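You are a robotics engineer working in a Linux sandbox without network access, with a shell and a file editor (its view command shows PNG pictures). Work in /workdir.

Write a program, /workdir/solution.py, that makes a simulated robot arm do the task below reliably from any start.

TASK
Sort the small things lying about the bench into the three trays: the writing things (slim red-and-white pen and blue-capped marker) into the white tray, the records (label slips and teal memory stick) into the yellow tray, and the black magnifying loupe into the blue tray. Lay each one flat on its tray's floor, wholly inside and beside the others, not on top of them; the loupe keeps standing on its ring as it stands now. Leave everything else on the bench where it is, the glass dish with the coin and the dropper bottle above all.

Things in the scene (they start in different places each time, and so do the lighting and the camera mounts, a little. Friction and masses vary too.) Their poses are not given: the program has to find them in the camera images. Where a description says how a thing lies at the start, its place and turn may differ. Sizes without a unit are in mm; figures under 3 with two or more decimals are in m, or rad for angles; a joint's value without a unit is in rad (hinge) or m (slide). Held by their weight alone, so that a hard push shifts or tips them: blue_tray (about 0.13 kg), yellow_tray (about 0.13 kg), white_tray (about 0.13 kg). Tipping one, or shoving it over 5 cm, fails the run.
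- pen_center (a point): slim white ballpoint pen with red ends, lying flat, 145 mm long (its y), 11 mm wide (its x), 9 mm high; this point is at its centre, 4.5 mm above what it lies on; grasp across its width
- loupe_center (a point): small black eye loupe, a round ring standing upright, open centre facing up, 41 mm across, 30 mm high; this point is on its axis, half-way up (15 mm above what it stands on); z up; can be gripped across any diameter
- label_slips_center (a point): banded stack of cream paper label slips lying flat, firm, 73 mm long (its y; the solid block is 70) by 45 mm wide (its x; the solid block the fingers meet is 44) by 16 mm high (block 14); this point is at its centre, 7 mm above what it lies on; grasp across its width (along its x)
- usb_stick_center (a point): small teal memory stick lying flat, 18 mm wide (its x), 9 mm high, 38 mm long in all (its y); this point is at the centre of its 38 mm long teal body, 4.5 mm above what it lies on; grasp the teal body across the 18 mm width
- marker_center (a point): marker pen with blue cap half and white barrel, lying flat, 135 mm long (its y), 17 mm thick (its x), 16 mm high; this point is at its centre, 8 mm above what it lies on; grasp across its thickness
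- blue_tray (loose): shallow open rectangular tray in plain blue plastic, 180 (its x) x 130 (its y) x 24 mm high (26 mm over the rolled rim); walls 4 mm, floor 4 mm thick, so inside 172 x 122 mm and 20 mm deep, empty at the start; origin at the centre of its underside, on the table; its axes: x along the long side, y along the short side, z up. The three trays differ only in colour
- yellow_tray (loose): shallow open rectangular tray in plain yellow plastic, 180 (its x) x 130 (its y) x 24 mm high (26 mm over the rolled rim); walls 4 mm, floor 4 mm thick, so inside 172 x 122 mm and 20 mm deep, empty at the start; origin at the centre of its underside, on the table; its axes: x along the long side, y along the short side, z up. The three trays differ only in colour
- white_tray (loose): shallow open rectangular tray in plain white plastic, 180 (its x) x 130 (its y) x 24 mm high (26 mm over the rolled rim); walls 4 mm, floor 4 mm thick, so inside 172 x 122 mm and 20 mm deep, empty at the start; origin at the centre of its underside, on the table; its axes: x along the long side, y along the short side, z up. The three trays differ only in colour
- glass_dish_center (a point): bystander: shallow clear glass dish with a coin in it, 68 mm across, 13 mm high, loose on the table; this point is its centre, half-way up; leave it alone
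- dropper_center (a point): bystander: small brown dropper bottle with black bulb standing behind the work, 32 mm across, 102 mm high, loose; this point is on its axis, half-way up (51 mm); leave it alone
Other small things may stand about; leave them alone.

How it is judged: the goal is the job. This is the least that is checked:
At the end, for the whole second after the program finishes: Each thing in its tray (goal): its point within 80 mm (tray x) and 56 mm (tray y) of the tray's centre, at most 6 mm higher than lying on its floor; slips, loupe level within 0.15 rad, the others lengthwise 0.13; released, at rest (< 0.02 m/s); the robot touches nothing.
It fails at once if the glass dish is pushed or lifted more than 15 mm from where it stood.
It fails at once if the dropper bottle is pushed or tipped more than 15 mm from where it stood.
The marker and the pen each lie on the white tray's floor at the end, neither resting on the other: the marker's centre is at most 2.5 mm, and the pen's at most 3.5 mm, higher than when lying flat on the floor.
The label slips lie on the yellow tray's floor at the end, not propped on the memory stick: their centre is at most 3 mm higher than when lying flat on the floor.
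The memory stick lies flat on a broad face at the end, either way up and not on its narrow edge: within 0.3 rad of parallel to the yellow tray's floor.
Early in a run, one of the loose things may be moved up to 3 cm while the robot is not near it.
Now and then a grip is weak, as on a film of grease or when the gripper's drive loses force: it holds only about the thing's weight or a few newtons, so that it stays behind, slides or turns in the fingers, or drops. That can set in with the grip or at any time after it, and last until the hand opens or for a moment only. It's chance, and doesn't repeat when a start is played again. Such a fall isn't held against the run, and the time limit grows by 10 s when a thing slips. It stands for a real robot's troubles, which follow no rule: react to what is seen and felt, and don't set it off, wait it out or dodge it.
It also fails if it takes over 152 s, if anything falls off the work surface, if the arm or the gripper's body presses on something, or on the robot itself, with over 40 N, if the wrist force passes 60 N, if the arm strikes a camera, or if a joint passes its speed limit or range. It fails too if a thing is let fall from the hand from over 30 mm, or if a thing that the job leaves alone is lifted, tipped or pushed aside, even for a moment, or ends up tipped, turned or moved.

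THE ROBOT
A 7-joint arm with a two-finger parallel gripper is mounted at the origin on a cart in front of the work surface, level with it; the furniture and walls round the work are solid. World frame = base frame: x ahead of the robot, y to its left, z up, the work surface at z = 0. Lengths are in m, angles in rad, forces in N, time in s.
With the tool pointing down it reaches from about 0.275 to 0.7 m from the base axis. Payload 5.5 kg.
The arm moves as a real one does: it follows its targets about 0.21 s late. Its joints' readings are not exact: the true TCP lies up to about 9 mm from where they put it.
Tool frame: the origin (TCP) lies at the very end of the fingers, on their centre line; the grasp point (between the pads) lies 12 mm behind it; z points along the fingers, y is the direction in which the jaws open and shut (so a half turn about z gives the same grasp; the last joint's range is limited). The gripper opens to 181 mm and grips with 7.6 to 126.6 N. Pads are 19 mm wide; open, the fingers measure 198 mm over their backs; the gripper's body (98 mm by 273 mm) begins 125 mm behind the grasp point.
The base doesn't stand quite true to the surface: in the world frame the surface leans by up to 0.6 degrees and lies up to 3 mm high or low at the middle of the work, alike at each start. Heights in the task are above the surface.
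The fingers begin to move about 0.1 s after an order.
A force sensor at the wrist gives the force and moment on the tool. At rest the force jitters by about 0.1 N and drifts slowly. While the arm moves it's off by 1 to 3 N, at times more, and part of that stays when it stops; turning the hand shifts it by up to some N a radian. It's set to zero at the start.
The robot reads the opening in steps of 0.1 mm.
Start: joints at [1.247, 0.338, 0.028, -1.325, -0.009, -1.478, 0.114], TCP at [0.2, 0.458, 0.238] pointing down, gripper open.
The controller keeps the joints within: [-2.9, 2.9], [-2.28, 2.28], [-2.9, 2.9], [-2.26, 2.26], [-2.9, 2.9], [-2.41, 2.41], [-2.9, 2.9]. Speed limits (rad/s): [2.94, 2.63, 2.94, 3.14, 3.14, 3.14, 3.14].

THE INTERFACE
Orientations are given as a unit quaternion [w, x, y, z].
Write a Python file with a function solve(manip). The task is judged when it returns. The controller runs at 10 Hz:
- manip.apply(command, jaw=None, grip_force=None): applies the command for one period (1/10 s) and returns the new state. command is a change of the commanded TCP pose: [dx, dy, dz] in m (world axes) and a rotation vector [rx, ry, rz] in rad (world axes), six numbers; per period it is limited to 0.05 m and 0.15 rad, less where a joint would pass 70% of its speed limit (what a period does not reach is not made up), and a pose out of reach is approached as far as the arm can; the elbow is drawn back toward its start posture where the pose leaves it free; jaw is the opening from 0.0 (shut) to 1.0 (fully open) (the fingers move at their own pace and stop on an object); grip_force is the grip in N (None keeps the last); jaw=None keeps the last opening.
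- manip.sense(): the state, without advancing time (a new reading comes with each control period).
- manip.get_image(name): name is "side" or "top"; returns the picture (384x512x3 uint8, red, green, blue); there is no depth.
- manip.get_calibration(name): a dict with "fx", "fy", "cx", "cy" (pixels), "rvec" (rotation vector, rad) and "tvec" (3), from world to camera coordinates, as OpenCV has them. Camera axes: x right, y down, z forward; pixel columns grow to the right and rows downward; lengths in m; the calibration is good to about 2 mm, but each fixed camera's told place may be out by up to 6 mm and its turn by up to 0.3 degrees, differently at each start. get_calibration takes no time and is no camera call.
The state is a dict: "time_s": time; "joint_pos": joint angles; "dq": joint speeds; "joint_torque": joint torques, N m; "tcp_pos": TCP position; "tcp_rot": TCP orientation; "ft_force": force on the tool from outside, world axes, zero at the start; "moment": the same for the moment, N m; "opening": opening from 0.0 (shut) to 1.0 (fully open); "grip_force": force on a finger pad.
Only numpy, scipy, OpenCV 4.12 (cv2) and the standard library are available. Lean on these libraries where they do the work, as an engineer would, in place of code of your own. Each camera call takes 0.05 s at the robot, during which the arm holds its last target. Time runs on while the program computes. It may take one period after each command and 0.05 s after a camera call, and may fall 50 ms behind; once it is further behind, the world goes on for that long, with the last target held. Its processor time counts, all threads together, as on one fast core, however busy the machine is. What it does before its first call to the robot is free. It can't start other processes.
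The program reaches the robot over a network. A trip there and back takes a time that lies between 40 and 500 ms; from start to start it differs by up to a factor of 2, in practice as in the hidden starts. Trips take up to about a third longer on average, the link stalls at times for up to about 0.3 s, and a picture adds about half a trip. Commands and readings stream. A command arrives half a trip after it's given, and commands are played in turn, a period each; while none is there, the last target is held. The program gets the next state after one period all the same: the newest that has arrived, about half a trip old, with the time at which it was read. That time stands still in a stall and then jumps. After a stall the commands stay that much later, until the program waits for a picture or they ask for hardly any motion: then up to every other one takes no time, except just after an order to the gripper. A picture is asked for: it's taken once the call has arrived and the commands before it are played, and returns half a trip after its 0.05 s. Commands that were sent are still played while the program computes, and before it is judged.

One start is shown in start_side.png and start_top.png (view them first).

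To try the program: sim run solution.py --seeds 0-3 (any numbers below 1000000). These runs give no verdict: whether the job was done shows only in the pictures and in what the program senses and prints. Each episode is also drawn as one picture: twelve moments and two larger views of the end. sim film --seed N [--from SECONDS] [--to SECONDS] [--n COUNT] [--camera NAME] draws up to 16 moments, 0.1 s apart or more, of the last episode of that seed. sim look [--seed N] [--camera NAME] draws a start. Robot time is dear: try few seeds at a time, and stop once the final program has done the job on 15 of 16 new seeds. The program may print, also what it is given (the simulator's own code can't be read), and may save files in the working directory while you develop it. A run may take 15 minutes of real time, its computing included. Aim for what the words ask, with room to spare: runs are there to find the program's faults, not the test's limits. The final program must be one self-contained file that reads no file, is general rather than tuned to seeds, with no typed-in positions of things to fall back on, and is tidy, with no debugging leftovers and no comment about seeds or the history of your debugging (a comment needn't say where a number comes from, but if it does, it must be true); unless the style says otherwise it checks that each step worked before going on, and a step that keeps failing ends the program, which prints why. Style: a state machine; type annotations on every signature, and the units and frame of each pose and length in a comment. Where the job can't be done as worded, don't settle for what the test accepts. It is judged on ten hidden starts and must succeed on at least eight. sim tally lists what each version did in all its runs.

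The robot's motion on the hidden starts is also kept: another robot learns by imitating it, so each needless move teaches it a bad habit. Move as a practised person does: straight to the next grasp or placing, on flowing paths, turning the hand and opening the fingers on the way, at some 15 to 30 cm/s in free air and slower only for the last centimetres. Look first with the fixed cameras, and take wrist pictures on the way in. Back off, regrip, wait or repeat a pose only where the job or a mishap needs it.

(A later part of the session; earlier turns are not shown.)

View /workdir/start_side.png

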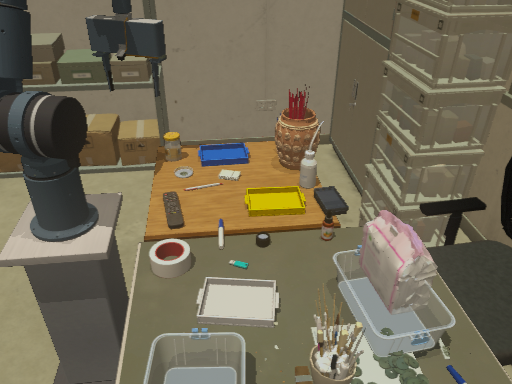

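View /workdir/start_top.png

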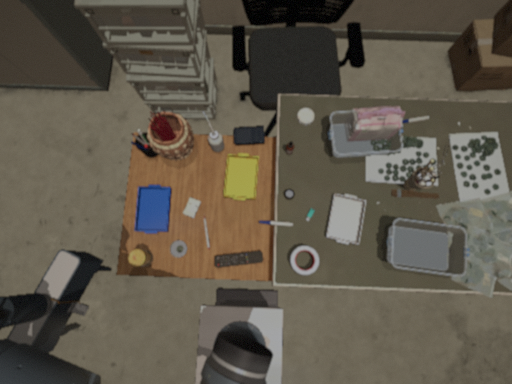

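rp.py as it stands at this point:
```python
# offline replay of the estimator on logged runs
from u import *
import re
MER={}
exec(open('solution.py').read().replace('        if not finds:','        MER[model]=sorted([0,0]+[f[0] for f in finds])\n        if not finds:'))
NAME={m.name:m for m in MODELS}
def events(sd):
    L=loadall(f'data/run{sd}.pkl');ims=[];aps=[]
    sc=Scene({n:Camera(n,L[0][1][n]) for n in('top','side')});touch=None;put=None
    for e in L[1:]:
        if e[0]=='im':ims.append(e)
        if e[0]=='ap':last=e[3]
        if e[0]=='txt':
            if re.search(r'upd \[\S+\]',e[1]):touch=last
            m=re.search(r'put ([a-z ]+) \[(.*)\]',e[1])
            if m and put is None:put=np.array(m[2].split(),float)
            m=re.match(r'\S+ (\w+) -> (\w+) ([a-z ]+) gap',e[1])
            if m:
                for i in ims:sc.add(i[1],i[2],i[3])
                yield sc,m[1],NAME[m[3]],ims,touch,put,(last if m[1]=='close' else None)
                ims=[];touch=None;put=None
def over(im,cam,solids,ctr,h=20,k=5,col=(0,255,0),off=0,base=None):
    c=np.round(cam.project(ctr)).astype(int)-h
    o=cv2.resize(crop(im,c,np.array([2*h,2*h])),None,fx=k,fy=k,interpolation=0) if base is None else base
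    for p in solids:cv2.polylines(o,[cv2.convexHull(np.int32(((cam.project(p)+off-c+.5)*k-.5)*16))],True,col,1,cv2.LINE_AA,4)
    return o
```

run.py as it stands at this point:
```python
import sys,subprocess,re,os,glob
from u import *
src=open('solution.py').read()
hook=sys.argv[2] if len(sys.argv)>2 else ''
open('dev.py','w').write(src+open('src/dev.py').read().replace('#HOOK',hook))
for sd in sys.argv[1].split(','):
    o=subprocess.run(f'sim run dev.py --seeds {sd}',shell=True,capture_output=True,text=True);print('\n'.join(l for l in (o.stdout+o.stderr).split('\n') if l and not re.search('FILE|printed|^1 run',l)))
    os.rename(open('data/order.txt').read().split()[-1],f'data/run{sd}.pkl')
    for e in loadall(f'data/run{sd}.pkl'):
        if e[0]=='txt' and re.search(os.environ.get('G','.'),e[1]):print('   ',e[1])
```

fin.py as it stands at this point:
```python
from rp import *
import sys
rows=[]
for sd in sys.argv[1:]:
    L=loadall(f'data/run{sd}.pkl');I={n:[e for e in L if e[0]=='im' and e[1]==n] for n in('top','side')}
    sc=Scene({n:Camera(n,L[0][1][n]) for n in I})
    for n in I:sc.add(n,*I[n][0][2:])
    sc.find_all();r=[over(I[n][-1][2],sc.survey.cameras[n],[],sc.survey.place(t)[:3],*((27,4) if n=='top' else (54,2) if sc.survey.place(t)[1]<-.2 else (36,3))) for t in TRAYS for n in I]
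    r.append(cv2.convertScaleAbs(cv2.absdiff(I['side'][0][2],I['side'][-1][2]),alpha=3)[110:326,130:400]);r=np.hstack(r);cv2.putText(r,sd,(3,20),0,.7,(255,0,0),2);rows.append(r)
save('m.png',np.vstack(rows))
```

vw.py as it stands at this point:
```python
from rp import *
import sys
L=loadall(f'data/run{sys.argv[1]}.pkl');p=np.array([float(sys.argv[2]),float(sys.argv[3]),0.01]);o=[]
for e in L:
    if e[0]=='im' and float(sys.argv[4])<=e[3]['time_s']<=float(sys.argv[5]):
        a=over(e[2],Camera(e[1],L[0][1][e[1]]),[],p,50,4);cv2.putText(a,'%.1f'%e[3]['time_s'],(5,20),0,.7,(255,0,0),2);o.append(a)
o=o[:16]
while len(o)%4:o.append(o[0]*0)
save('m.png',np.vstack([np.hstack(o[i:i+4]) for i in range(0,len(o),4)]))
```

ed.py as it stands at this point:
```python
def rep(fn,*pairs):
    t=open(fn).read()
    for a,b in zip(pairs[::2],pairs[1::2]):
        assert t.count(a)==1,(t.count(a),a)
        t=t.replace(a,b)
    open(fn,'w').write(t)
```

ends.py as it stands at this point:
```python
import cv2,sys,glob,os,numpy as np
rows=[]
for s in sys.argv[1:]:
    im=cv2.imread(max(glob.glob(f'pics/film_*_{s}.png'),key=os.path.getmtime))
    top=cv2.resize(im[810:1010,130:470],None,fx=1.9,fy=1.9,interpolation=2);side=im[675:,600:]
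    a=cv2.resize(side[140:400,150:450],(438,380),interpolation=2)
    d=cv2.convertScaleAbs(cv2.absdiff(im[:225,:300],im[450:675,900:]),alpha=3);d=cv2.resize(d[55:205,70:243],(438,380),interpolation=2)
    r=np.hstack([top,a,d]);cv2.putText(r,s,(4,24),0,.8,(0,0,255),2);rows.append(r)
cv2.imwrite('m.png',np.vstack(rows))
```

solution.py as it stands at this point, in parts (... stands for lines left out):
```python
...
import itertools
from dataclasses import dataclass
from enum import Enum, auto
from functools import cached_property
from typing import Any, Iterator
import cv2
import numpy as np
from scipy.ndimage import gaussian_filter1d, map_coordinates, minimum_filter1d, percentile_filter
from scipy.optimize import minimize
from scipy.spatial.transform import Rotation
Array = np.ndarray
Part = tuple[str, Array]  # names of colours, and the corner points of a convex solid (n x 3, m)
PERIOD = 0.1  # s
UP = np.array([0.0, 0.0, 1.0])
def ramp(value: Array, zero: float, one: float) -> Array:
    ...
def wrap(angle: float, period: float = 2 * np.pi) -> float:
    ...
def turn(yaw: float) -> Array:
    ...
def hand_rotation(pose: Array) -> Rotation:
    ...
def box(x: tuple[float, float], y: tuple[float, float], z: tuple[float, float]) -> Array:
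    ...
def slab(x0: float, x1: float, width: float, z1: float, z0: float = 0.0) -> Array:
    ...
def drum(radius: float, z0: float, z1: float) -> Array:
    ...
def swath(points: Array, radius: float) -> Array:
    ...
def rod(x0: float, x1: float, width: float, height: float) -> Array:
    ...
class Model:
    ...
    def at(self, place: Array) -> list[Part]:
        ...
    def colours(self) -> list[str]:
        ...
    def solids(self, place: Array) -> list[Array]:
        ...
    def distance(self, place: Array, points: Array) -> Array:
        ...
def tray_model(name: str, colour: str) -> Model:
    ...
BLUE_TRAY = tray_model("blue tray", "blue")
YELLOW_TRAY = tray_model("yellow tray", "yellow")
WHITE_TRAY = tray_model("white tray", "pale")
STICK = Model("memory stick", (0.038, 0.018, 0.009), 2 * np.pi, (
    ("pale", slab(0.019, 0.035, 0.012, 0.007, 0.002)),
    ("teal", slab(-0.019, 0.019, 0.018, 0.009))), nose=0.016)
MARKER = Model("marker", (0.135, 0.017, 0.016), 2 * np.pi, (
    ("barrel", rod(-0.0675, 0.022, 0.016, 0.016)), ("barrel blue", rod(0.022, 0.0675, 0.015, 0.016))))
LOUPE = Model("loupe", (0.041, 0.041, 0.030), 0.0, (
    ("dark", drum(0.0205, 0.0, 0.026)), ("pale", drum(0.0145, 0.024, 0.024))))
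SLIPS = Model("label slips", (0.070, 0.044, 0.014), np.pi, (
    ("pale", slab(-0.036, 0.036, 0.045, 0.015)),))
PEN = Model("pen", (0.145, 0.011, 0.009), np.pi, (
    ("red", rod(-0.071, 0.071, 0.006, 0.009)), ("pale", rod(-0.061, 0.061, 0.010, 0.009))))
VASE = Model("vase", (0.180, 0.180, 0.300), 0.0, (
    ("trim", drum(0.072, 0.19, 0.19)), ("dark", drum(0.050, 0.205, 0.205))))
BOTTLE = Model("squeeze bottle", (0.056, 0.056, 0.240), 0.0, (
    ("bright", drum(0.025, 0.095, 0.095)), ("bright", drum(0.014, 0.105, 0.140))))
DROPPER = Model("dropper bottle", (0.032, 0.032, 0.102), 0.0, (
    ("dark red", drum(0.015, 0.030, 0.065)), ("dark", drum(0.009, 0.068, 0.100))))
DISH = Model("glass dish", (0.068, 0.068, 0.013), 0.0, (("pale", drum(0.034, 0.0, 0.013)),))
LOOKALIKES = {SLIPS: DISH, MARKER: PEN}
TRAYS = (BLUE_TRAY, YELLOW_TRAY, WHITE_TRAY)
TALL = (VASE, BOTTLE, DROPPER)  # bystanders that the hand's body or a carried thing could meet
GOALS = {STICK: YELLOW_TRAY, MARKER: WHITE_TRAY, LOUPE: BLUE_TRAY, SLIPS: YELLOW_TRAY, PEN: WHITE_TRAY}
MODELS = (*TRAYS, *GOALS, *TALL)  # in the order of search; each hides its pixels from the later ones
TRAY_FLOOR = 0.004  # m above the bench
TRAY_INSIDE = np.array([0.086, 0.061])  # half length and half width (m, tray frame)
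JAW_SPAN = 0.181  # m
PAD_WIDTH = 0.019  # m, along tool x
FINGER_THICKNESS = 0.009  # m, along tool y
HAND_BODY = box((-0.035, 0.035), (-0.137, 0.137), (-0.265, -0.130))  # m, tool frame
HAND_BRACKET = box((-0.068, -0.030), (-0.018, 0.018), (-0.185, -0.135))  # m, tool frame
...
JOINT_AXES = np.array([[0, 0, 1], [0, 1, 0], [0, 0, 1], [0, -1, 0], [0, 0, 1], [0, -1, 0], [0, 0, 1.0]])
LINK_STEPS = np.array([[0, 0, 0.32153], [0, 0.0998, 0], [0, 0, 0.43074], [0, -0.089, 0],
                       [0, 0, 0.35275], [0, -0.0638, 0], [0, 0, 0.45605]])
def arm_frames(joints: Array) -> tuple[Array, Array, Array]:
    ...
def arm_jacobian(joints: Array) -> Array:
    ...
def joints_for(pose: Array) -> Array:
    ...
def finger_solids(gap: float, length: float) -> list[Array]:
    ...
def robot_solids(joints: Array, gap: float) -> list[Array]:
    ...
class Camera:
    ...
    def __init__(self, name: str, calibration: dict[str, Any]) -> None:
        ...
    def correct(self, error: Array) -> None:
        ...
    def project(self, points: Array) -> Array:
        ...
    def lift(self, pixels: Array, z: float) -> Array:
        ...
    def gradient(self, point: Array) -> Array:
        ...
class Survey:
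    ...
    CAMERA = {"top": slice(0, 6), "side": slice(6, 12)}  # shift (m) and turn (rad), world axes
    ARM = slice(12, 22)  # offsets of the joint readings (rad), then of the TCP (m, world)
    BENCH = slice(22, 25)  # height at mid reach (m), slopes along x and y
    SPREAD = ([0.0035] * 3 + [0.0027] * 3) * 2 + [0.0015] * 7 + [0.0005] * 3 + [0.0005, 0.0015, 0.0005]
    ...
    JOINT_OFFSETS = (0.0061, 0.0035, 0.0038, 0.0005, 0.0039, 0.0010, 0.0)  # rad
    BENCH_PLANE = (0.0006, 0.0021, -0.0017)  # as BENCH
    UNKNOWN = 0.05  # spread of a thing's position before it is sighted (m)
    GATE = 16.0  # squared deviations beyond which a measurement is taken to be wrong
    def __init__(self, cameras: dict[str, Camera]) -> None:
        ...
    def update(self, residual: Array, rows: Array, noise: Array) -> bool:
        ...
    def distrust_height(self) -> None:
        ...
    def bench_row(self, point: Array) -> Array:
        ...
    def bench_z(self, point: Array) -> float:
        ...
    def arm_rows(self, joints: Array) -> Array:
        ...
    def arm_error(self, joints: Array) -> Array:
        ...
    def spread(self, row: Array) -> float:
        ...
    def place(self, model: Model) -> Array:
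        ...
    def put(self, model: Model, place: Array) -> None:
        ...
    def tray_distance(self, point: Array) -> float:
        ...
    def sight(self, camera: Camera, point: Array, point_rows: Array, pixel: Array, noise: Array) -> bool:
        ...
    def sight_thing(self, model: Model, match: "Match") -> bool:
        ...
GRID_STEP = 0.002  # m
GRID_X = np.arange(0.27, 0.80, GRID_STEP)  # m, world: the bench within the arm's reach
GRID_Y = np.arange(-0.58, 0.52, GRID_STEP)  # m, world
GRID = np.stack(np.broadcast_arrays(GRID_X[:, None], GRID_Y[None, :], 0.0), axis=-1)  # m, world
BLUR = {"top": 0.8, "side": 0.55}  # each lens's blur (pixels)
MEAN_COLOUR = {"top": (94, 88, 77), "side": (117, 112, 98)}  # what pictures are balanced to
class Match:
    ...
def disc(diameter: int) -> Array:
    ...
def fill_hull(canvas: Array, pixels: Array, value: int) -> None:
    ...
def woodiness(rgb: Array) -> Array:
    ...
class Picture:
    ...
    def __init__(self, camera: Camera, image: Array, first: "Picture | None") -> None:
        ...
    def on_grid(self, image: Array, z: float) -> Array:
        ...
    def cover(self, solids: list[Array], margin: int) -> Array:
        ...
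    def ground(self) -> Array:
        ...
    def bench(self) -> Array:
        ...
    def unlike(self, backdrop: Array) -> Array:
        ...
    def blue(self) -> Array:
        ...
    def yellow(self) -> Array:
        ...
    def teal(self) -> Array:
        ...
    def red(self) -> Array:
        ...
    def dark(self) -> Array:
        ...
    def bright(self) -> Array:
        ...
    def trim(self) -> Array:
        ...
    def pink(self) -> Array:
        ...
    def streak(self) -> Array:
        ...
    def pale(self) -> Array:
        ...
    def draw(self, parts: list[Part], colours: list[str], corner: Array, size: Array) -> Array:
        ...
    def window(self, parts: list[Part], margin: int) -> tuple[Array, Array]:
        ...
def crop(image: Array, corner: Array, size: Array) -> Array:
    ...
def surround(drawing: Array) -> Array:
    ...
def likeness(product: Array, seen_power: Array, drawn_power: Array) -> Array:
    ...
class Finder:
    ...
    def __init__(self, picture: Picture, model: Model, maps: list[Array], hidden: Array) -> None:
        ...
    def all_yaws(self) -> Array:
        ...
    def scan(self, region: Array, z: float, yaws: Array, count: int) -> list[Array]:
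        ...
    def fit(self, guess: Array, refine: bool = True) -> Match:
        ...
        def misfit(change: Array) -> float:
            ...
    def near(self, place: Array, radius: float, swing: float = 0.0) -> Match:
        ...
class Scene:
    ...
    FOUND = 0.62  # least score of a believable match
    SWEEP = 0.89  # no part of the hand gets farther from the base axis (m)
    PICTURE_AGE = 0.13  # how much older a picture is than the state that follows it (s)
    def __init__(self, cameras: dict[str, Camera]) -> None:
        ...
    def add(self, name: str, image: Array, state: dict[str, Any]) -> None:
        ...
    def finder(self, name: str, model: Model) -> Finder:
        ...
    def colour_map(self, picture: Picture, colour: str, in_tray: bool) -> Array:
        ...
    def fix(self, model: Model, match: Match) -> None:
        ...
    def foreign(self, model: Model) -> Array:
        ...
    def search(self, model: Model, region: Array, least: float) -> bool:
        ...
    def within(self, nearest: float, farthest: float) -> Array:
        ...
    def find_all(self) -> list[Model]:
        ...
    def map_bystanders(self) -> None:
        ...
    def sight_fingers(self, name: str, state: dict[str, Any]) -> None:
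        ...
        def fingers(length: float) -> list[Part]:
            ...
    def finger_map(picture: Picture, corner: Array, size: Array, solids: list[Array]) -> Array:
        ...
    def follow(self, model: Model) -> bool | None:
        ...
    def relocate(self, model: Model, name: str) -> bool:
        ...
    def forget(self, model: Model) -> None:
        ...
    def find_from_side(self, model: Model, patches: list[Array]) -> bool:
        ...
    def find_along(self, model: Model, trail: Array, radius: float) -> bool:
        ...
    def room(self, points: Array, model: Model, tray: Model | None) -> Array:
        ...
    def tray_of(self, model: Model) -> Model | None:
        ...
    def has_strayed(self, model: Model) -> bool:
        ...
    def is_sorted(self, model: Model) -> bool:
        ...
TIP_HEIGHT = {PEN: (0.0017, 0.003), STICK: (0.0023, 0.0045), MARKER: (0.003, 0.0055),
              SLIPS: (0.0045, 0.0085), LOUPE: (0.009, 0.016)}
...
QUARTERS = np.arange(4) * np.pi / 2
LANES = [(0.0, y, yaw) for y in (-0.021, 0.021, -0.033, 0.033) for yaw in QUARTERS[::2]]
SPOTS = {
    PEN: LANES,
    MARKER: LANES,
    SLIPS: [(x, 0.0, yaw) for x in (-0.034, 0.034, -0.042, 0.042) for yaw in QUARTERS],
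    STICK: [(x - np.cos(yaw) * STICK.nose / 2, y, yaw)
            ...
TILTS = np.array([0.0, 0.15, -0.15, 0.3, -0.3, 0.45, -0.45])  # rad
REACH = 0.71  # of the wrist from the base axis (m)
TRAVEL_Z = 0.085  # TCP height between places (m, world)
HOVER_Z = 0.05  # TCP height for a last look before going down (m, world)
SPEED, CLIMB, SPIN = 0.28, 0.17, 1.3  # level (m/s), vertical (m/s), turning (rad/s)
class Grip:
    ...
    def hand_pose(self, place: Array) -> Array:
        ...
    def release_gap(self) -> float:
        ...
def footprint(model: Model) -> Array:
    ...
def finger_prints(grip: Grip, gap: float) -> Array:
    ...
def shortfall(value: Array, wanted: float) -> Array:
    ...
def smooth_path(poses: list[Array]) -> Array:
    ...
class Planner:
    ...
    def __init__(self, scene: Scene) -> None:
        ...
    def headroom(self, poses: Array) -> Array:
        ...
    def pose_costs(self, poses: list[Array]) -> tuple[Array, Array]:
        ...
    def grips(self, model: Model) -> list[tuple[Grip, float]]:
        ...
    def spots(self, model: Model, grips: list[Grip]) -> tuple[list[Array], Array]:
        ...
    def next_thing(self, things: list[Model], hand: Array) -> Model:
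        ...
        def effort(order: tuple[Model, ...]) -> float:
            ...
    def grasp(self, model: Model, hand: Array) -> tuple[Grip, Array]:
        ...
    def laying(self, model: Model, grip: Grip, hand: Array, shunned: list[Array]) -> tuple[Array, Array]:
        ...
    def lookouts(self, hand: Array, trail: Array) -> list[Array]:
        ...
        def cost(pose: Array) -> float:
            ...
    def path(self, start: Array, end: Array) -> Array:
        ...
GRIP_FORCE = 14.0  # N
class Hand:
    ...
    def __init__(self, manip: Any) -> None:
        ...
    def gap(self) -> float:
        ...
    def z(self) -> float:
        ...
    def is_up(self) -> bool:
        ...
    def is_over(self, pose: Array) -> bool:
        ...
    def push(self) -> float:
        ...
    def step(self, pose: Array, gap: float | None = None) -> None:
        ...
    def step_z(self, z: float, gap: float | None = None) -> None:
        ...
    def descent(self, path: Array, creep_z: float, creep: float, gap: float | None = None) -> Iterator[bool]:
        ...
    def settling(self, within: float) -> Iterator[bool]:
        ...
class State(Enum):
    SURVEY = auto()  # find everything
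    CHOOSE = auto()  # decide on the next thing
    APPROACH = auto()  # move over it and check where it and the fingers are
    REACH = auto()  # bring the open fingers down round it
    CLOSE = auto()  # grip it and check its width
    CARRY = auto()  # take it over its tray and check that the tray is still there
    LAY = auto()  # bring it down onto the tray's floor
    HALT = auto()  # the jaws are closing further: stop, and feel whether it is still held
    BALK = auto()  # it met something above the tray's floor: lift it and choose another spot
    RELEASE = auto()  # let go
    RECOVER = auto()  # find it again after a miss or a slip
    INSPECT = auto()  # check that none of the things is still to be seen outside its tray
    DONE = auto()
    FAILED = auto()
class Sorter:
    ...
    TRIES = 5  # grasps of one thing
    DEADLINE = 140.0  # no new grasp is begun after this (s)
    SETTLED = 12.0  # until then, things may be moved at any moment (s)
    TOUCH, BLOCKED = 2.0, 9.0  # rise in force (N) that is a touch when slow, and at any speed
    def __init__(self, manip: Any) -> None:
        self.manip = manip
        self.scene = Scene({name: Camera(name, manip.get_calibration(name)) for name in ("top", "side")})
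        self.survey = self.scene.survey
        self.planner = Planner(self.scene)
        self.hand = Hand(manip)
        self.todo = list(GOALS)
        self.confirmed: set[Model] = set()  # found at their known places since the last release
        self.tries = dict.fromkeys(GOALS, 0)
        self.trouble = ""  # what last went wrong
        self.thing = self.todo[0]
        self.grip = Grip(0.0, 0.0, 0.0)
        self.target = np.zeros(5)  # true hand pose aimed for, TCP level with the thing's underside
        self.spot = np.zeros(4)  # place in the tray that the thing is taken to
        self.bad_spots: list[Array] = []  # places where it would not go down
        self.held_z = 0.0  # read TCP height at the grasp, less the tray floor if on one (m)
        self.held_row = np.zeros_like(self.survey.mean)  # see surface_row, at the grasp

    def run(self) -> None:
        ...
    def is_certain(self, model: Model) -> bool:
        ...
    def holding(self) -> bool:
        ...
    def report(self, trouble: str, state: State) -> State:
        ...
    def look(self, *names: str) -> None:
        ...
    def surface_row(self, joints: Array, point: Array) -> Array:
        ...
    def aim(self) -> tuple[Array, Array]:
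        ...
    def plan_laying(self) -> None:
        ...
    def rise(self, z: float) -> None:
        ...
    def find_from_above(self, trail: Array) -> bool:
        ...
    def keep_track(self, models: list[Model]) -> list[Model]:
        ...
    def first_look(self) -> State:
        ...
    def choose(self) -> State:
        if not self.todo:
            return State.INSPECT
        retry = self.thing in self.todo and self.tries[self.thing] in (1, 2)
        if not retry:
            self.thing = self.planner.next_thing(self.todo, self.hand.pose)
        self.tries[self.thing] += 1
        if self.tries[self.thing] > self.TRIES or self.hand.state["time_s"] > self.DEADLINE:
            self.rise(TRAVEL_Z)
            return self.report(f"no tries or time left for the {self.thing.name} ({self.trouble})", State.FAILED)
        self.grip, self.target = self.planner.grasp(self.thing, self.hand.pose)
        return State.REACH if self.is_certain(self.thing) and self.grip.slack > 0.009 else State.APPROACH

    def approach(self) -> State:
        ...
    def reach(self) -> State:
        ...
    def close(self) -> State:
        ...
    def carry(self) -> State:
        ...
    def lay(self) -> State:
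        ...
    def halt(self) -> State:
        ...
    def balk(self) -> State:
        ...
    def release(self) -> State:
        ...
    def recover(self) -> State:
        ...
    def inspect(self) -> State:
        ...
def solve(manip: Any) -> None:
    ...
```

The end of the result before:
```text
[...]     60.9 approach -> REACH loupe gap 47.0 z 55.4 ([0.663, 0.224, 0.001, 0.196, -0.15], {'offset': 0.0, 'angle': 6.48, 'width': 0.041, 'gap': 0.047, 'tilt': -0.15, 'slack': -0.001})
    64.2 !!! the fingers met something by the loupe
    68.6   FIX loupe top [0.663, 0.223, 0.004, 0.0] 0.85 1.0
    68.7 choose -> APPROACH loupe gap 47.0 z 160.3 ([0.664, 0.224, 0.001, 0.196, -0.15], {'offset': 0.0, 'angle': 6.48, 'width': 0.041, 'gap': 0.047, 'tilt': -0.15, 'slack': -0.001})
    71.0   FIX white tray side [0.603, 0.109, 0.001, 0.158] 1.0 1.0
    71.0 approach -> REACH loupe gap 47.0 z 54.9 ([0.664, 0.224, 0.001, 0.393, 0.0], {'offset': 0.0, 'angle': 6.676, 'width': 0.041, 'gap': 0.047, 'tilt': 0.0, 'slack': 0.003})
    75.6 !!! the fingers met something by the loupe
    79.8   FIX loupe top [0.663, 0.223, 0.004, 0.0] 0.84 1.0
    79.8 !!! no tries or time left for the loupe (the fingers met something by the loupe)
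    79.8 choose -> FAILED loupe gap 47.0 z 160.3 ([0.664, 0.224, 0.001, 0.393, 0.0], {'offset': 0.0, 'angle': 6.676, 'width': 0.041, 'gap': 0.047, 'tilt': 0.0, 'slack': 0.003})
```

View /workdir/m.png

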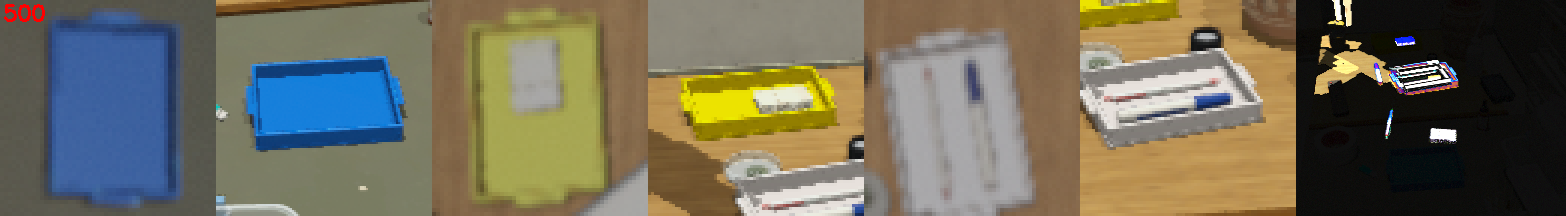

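```bash
cd /workdir; cat > t10.py <<'E'
from rp import *
import rp
rp.TILTS=np.array([0,.15,-.15,.3,-.3,.45,-.45,.6,-.6,.75,-.75])
for sc,*_ in events(500):
    sc.find_all();break
sc.survey.put(WHITE_TRAY,np.array([.611,.121,0,.158]));sc.survey.put(LOUPE,np.array([.664,.224,0,0]));pl=Planner(sc)
for g,c in pl.grips(LOUPE):
    v,k=pl.pose_costs([g.hand_pose(sc.survey.place(LOUPE))]);h=pl.headroom(v)[0];h[k[0]>500]=-1
    h=h.max(0);print(round(g.angle,2),round(g.slack*1e3,1),round(c,1),(h*1e3).round(),k.min().round(1))
E
python3 t10.py
```

```text
0.0 -7.2 24.2 [  6. -33.  26. -71.  46.  54.  66.  75.  85.  95. 104.] 0.6
0.2 -6.5 22.4 [ 20. -20.  40. -57.  60. -90.  80. -90.  99. -90. 118.] 0.5
0.39 -7.4 24.7 [ 28. -11.  48. -49.  68. -84.  88. -90. 107. -90. 126.] 0.0
0.59 -7.1 24.0 [  3. -14.  21. -46.  41. -81.  61. -90.  80. -90.  98.] 0.9
0.79 -5.5 20.3 [ -5. -12.   1. -50.  16. -85.  33.  52.  52.  70.  70.] 1.4
0.98 -2.7 14.5 [-2. -2. -2. -1. -1.  8.  8. 24. 24. 40. 40.] 2.2
1.18 1.3 8.1 [-5. -5. -5. -5. -5. -5. -5. -2. -2. 11. 11.] 7.1
1.37 7.2 2.0 [-17. -14. -14. -14. -14. -14. -14. -14. -14. -14. -14.] 27.8
1.57 13.9 0.0 [-41. -21. -21. -28. -28. -28. -28. -28. -28. -28. -28.] 38.0
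1.77 14.0 0.0 [-67. -48. -48. -28. -28. -28. -28. -28. -28. -28. -28.] 49.1
1.96 8.2 1.4 [-74. -70. -70. -54. -54. -35. -35. -28. -28. -28. -28.] 55.4
2.16 3.7 5.1 [-72. -72. -72. -70. -70. -56. -56. -39. -39. -21. -21.] 40.1
2.36 -0.4 10.6 [-75. -67. -67. -49. -49. -30. -30. -11. -11.   7.   7.] 9.2
2.55 -3.9 16.9 [-62. -43. -43. -23. -23.  -3.  -3.  17.  17.  35.  35.] 2.7
2.75 -6.3 22.0 [-36. -16. -16.   4.   4.  24.  24.  43.  43.  62.  62.] 1.8
2.95 -7.4 24.6 [-13.   7.   7.  27.  27.  47.  47.  67.  67.  85.  85.] 1.0
```

```bash
cd /workdir; cat > t11.py <<'E'
from rp import *
import copy
from multiprocessing import Pool
cv2.setNumThreads(1)
def one(s):
    d=load(s);sc=Scene({n:Camera(n,d[n+'_cal']) for n in('top','side')});rng=np.random.default_rng(s)
    for n in('top','side'): sc.add(n,d[n][0],d['s'])
    sc.find_all();pl=Planner(sc);sv=sc.survey;K=[*TRAYS,*GOALS];P={m:sv.place(m) for m in K};out=[]
    for k in range(7):
        for m in K:sv.put(m,P[m])
        while k:
            m=K[rng.integers(8)];a=rng.uniform(0,7);p=P[m]+np.r_[np.cos(a),np.sin(a),0,0]*rng.uniform(.015,.03)
            if sc.room(footprint(m)@turn(p[3]).T+p[:3],m,None).min()>.003:sv.put(m,p);break
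        h=np.r_[.2,.458,.238,1.16,0];todo=list(GOALS);w=[]
        while todo:
            m=pl.next_thing(todo,h);todo.remove(m);g,p=pl.grasp(m,h);a=pl.path(h,p);sp,h=pl.laying(m,g,p,[]);b=pl.path(p,h)
            room=sc.room(np.vstack([footprint(m),finger_prints(g,g.release_gap)])@turn(sp[3]).T+sp[:3],m,GOALS[m]).min();sv.put(m,sp);hr=pl.headroom(np.vstack([a,b])).min()
            if g.slack<.005 or hr<.01 or room<.006:w.append((m.name,round(g.slack*1e3),round(hr*1e3),round(room*1e3)))
        if w:out.append((s,k,w))
    return out
with Pool(4) as P:
    for o in P.map(one,[*range(16),*range(200,260)]):
        for x in o:print(x)
E
OMP_NUM_THREADS=1 python3 t11.py
```

```text
(211, 0, [('memory stick', 2, 7, 26)])
(211, 1, [('memory stick', 2, 7, 26)])
(211, 2, [('memory stick', 7, 4, 26)])
(211, 3, [('memory stick', 10, -28, 14)])
(211, 4, [('memory stick', 2, 7, 26)])
(211, 5, [('memory stick', 2, 7, 26)])
(211, 6, [('memory stick', 2, 7, 26)])
(237, 4, [('label slips', 4, 112, 17)])
(259, 0, [('label slips', 12, 6, 11)])
(259, 1, [('label slips', 12, 6, 11)])
(259, 2, [('label slips', 12, 6, 11)])
(259, 3, [('label slips', 12, 6, 11)])
(259, 5, [('label slips', 12, 6, 11)])
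(259, 6, [('label slips', 12, 6, 11)])
```

```bash
cd /workdir; G='!!!|choose|GONE' python3 run.py 211,259; python3 fin.py 211 259; cp m.png m2.png; python3 vw.py 211 .66 .22 0 1;  cp m.png m3.png; python3 vw.py 259 .66 .22 0 1; python3 -c "
import cv2,numpy as np
a=cv2.imread('m2.png');cv2.imwrite('m.png',np.vstack([a,np.hstack([cv2.imread(f)[:,:800] for f in('m3.png','m.png')])[:,:a.shape[1]]]))"
```

View /workdir/m.png

```text
seed 211: ran (54.12 s, 1.49 s of it while the program computed)
  peaks (forces smoothed over 0.04 s; joint_speed as a share of its limit): {'wrist_N': 22.58, 'joint_speed': 0.55}
    All five things are in their trays.
seed 211 drawn, picture: /workdir/pics/film_135_211.png
    1.2 choose -> APPROACH pen gap 181.0 z 238.1 ([0.415, 0.108, 0.0, 1.446, 0.0], {'offset': 0.0, 'angle': 6.283, 'width': 0.011, 'gap': 0.039, 'tilt': 0.0, 'slack': 0.014})
    12.7 choose -> REACH loupe gap 19.4 z 9.0 ([0.556, -0.206, 0.001, 0.0, 0.0], {'offset': 0.0, 'angle': 6.283, 'width': 0.041, 'gap': 0.069, 'tilt': 0.0, 'slack': 0.014})
    20.7 choose -> REACH marker gap 48.3 z 15.7 ([0.477, -0.117, 0.001, -1.588, 0.0], {'offset': 0.0, 'angle': 3.142, 'width': 0.017, 'gap': 0.045, 'tilt': 0.0, 'slack': 0.014})
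    28.8 choose -> APPROACH memory stick gap 25.0 z 9.2 ([0.684, 0.219, 0.001, -0.328, -0.45], {'offset': 0.0, 'angle': 7.854, 'width': 0.038, 'gap': 0.076, 'tilt': -0.45, 'slack': 0.002})
    42.9 choose -> APPROACH label slips gap 48.0 z 16.0 ([0.436, -0.28, 0.001, 0.951, 0.0], {'offset': 0.011, 'angle': 6.283, 'width': 0.044, 'gap': 0.058, 'tilt': 0.0, 'slack': 0.007})
    50.5 choose -> INSPECT label slips gap 51.5 z 10.5 ([0.561, -0.358, 0.005, 0.204, 0.0], {'offset': 0.0, 'angle': 6.283, 'width': 0.045, 'gap': 0.056, 'tilt': 0.0, 'slack': 0.006})
seed 259: ran (48.86 s, 1.35 s of it while the program computed)
  peaks (forces smoothed over 0.04 s; joint_speed as a share of its limit): {'wrist_N': 23.65, 'joint_speed': 0.45}
    All five things are in their trays.
seed 259 drawn, picture: /workdir/pics/film_136_259.png
    1.4 choose -> APPROACH marker gap 181.0 z 238.0 ([0.549, 0.137, 0.001, 2.019, 0.0], {'offset': 0.0, 'angle': 6.283, 'width': 0.017, 'gap': 0.045, 'tilt': 0.0, 'slack': 0.014})
    13.7 choose -> REACH loupe gap 25.0 z 8.7 ([0.651, -0.201, 0.001, 0.0, 0.0], {'offset': 0.0, 'angle': 6.283, 'width': 0.041, 'gap': 0.069, 'tilt': 0.0, 'slack': 0.014})
    22.0 choose -> REACH label slips gap 48.9 z 14.1 ([0.689, 0.189, 0.001, -0.245, -0.45], {'offset': 0.0, 'angle': 4.712, 'width': 0.07, 'gap': 0.096, 'tilt': -0.45, 'slack': 0.012})
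    30.7 choose -> REACH pen gap 79.6 z 14.5 ([0.526, -0.268, 0.001, 0.843, 0.0], {'offset': 0.0, 'angle': 6.283, 'width': 0.011, 'gap': 0.039, 'tilt': 0.0, 'slack': 0.014})
    38.1 choose -> REACH memory stick gap 18.9 z 8.9 ([0.58, -0.184, 0.001, 0.681, 0.0], {'offset': 0.0, 'angle': 9.425, 'width': 0.018, 'gap': 0.046, 'tilt': 0.0, 'slack': 0.014})
    45.5 choose -> INSPECT memory stick gap 23.5 z 8.5 ([0.38, -0.415, 0.005, 0.068, 0.0], {'offset': 0.0, 'angle': 9.425, 'width': 0.018, 'gap': 0.046, 'tilt': 0.0, 'slack': 0.014})
```

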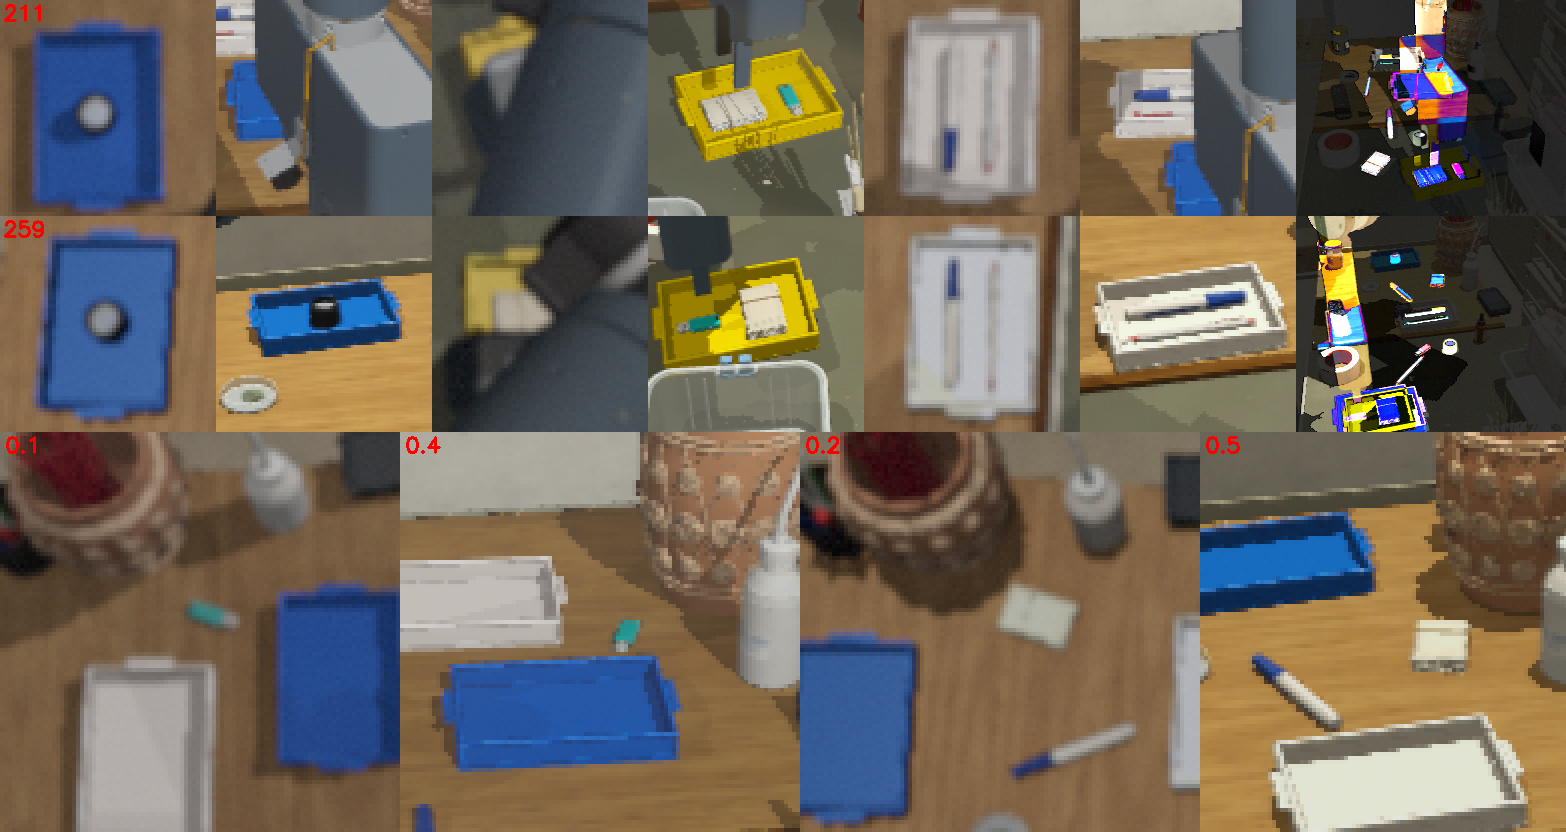

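```bash
cd /workdir; python3 - <<'E'
from ed import rep
rep('solution.py','''        retry = self.thing in self.todo and self.tries[self.thing] in (1, 2)
        if not retry:
            self.thing = self.planner.next_thing(self.todo, self.hand.pose)
        self.tries[self.thing] += 1
''','''        free = [model for model in self.todo if model not in self.wedged]
        if not free:
            self.rise(TRAVEL_Z)
            return self.report(f"there is no room for the hand at the {self.todo[0].name}", State.FAILED)
        retry = self.thing in free and self.tries[self.thing] in (1, 2)
        if not retry:
            self.thing = self.planner.next_thing(free, self.hand.pose)
        self.grip, self.target = self.planner.grasp(self.thing, self.hand.pose)
        if min(self.grip.slack, self.planner.headroom(self.target[None])[0]) < -0.004:
            self.wedged.add(self.thing)
            return State.CHOOSE
        self.tries[self.thing] += 1
''','''        self.grip, self.target = self.planner.grasp(self.thing, self.hand.pose)
        return State.REACH if''','''        return State.REACH if''','''        self.tries = dict''','''        self.wedged: set[Model] = set()  # no grasp fits these
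        self.tries = dict''')
E
sim run solution.py --seeds 500 | grep -v 'drawn\|printed'; md5sum solution.py; sim run solution.py --seeds 600-603 | grep -v 'drawn\|printed'; python3 ends.py 600 601 602 603
```

View /workdir/m.png

```text
seed 500: ran (46.9 s, 0.95 s of it while the program computed)
  peaks (forces smoothed over 0.04 s; joint_speed as a share of its limit): {'wrist_N': 22.74, 'joint_speed': 0.51}
    25.2 s: the label slips slipped out
    Stopped: there is no room for the hand at the loupe.
1 run
03d0380e604013c0ee7e7eb619051338  solution.py
seed 600: ran (49.9 s, 1.26 s of it while the program computed)
  peaks (forces smoothed over 0.04 s; joint_speed as a share of its limit): {'wrist_N': 21.02, 'joint_speed': 0.38}
    All five things are in their trays.
seed 601: ran (46.67 s, 1.11 s of it while the program computed)
  peaks (forces smoothed over 0.04 s; joint_speed as a share of its limit): {'wrist_N': 24.05, 'joint_speed': 0.47}
    All five things are in their trays.
seed 602: ran (48.7 s, 1.21 s of it while the program computed)
  peaks (forces smoothed over 0.04 s; joint_speed as a share of its limit): {'wrist_N': 30.65, 'joint_speed': 0.35}
    All five things are in their trays.
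seed 603: ran (46.42 s, 1.03 s of it while the program computed)
  peaks (forces smoothed over 0.04 s; joint_speed as a share of its limit): {'wrist_N': 17.78, 'joint_speed': 0.52}
    All five things are in their trays.
4 run
```

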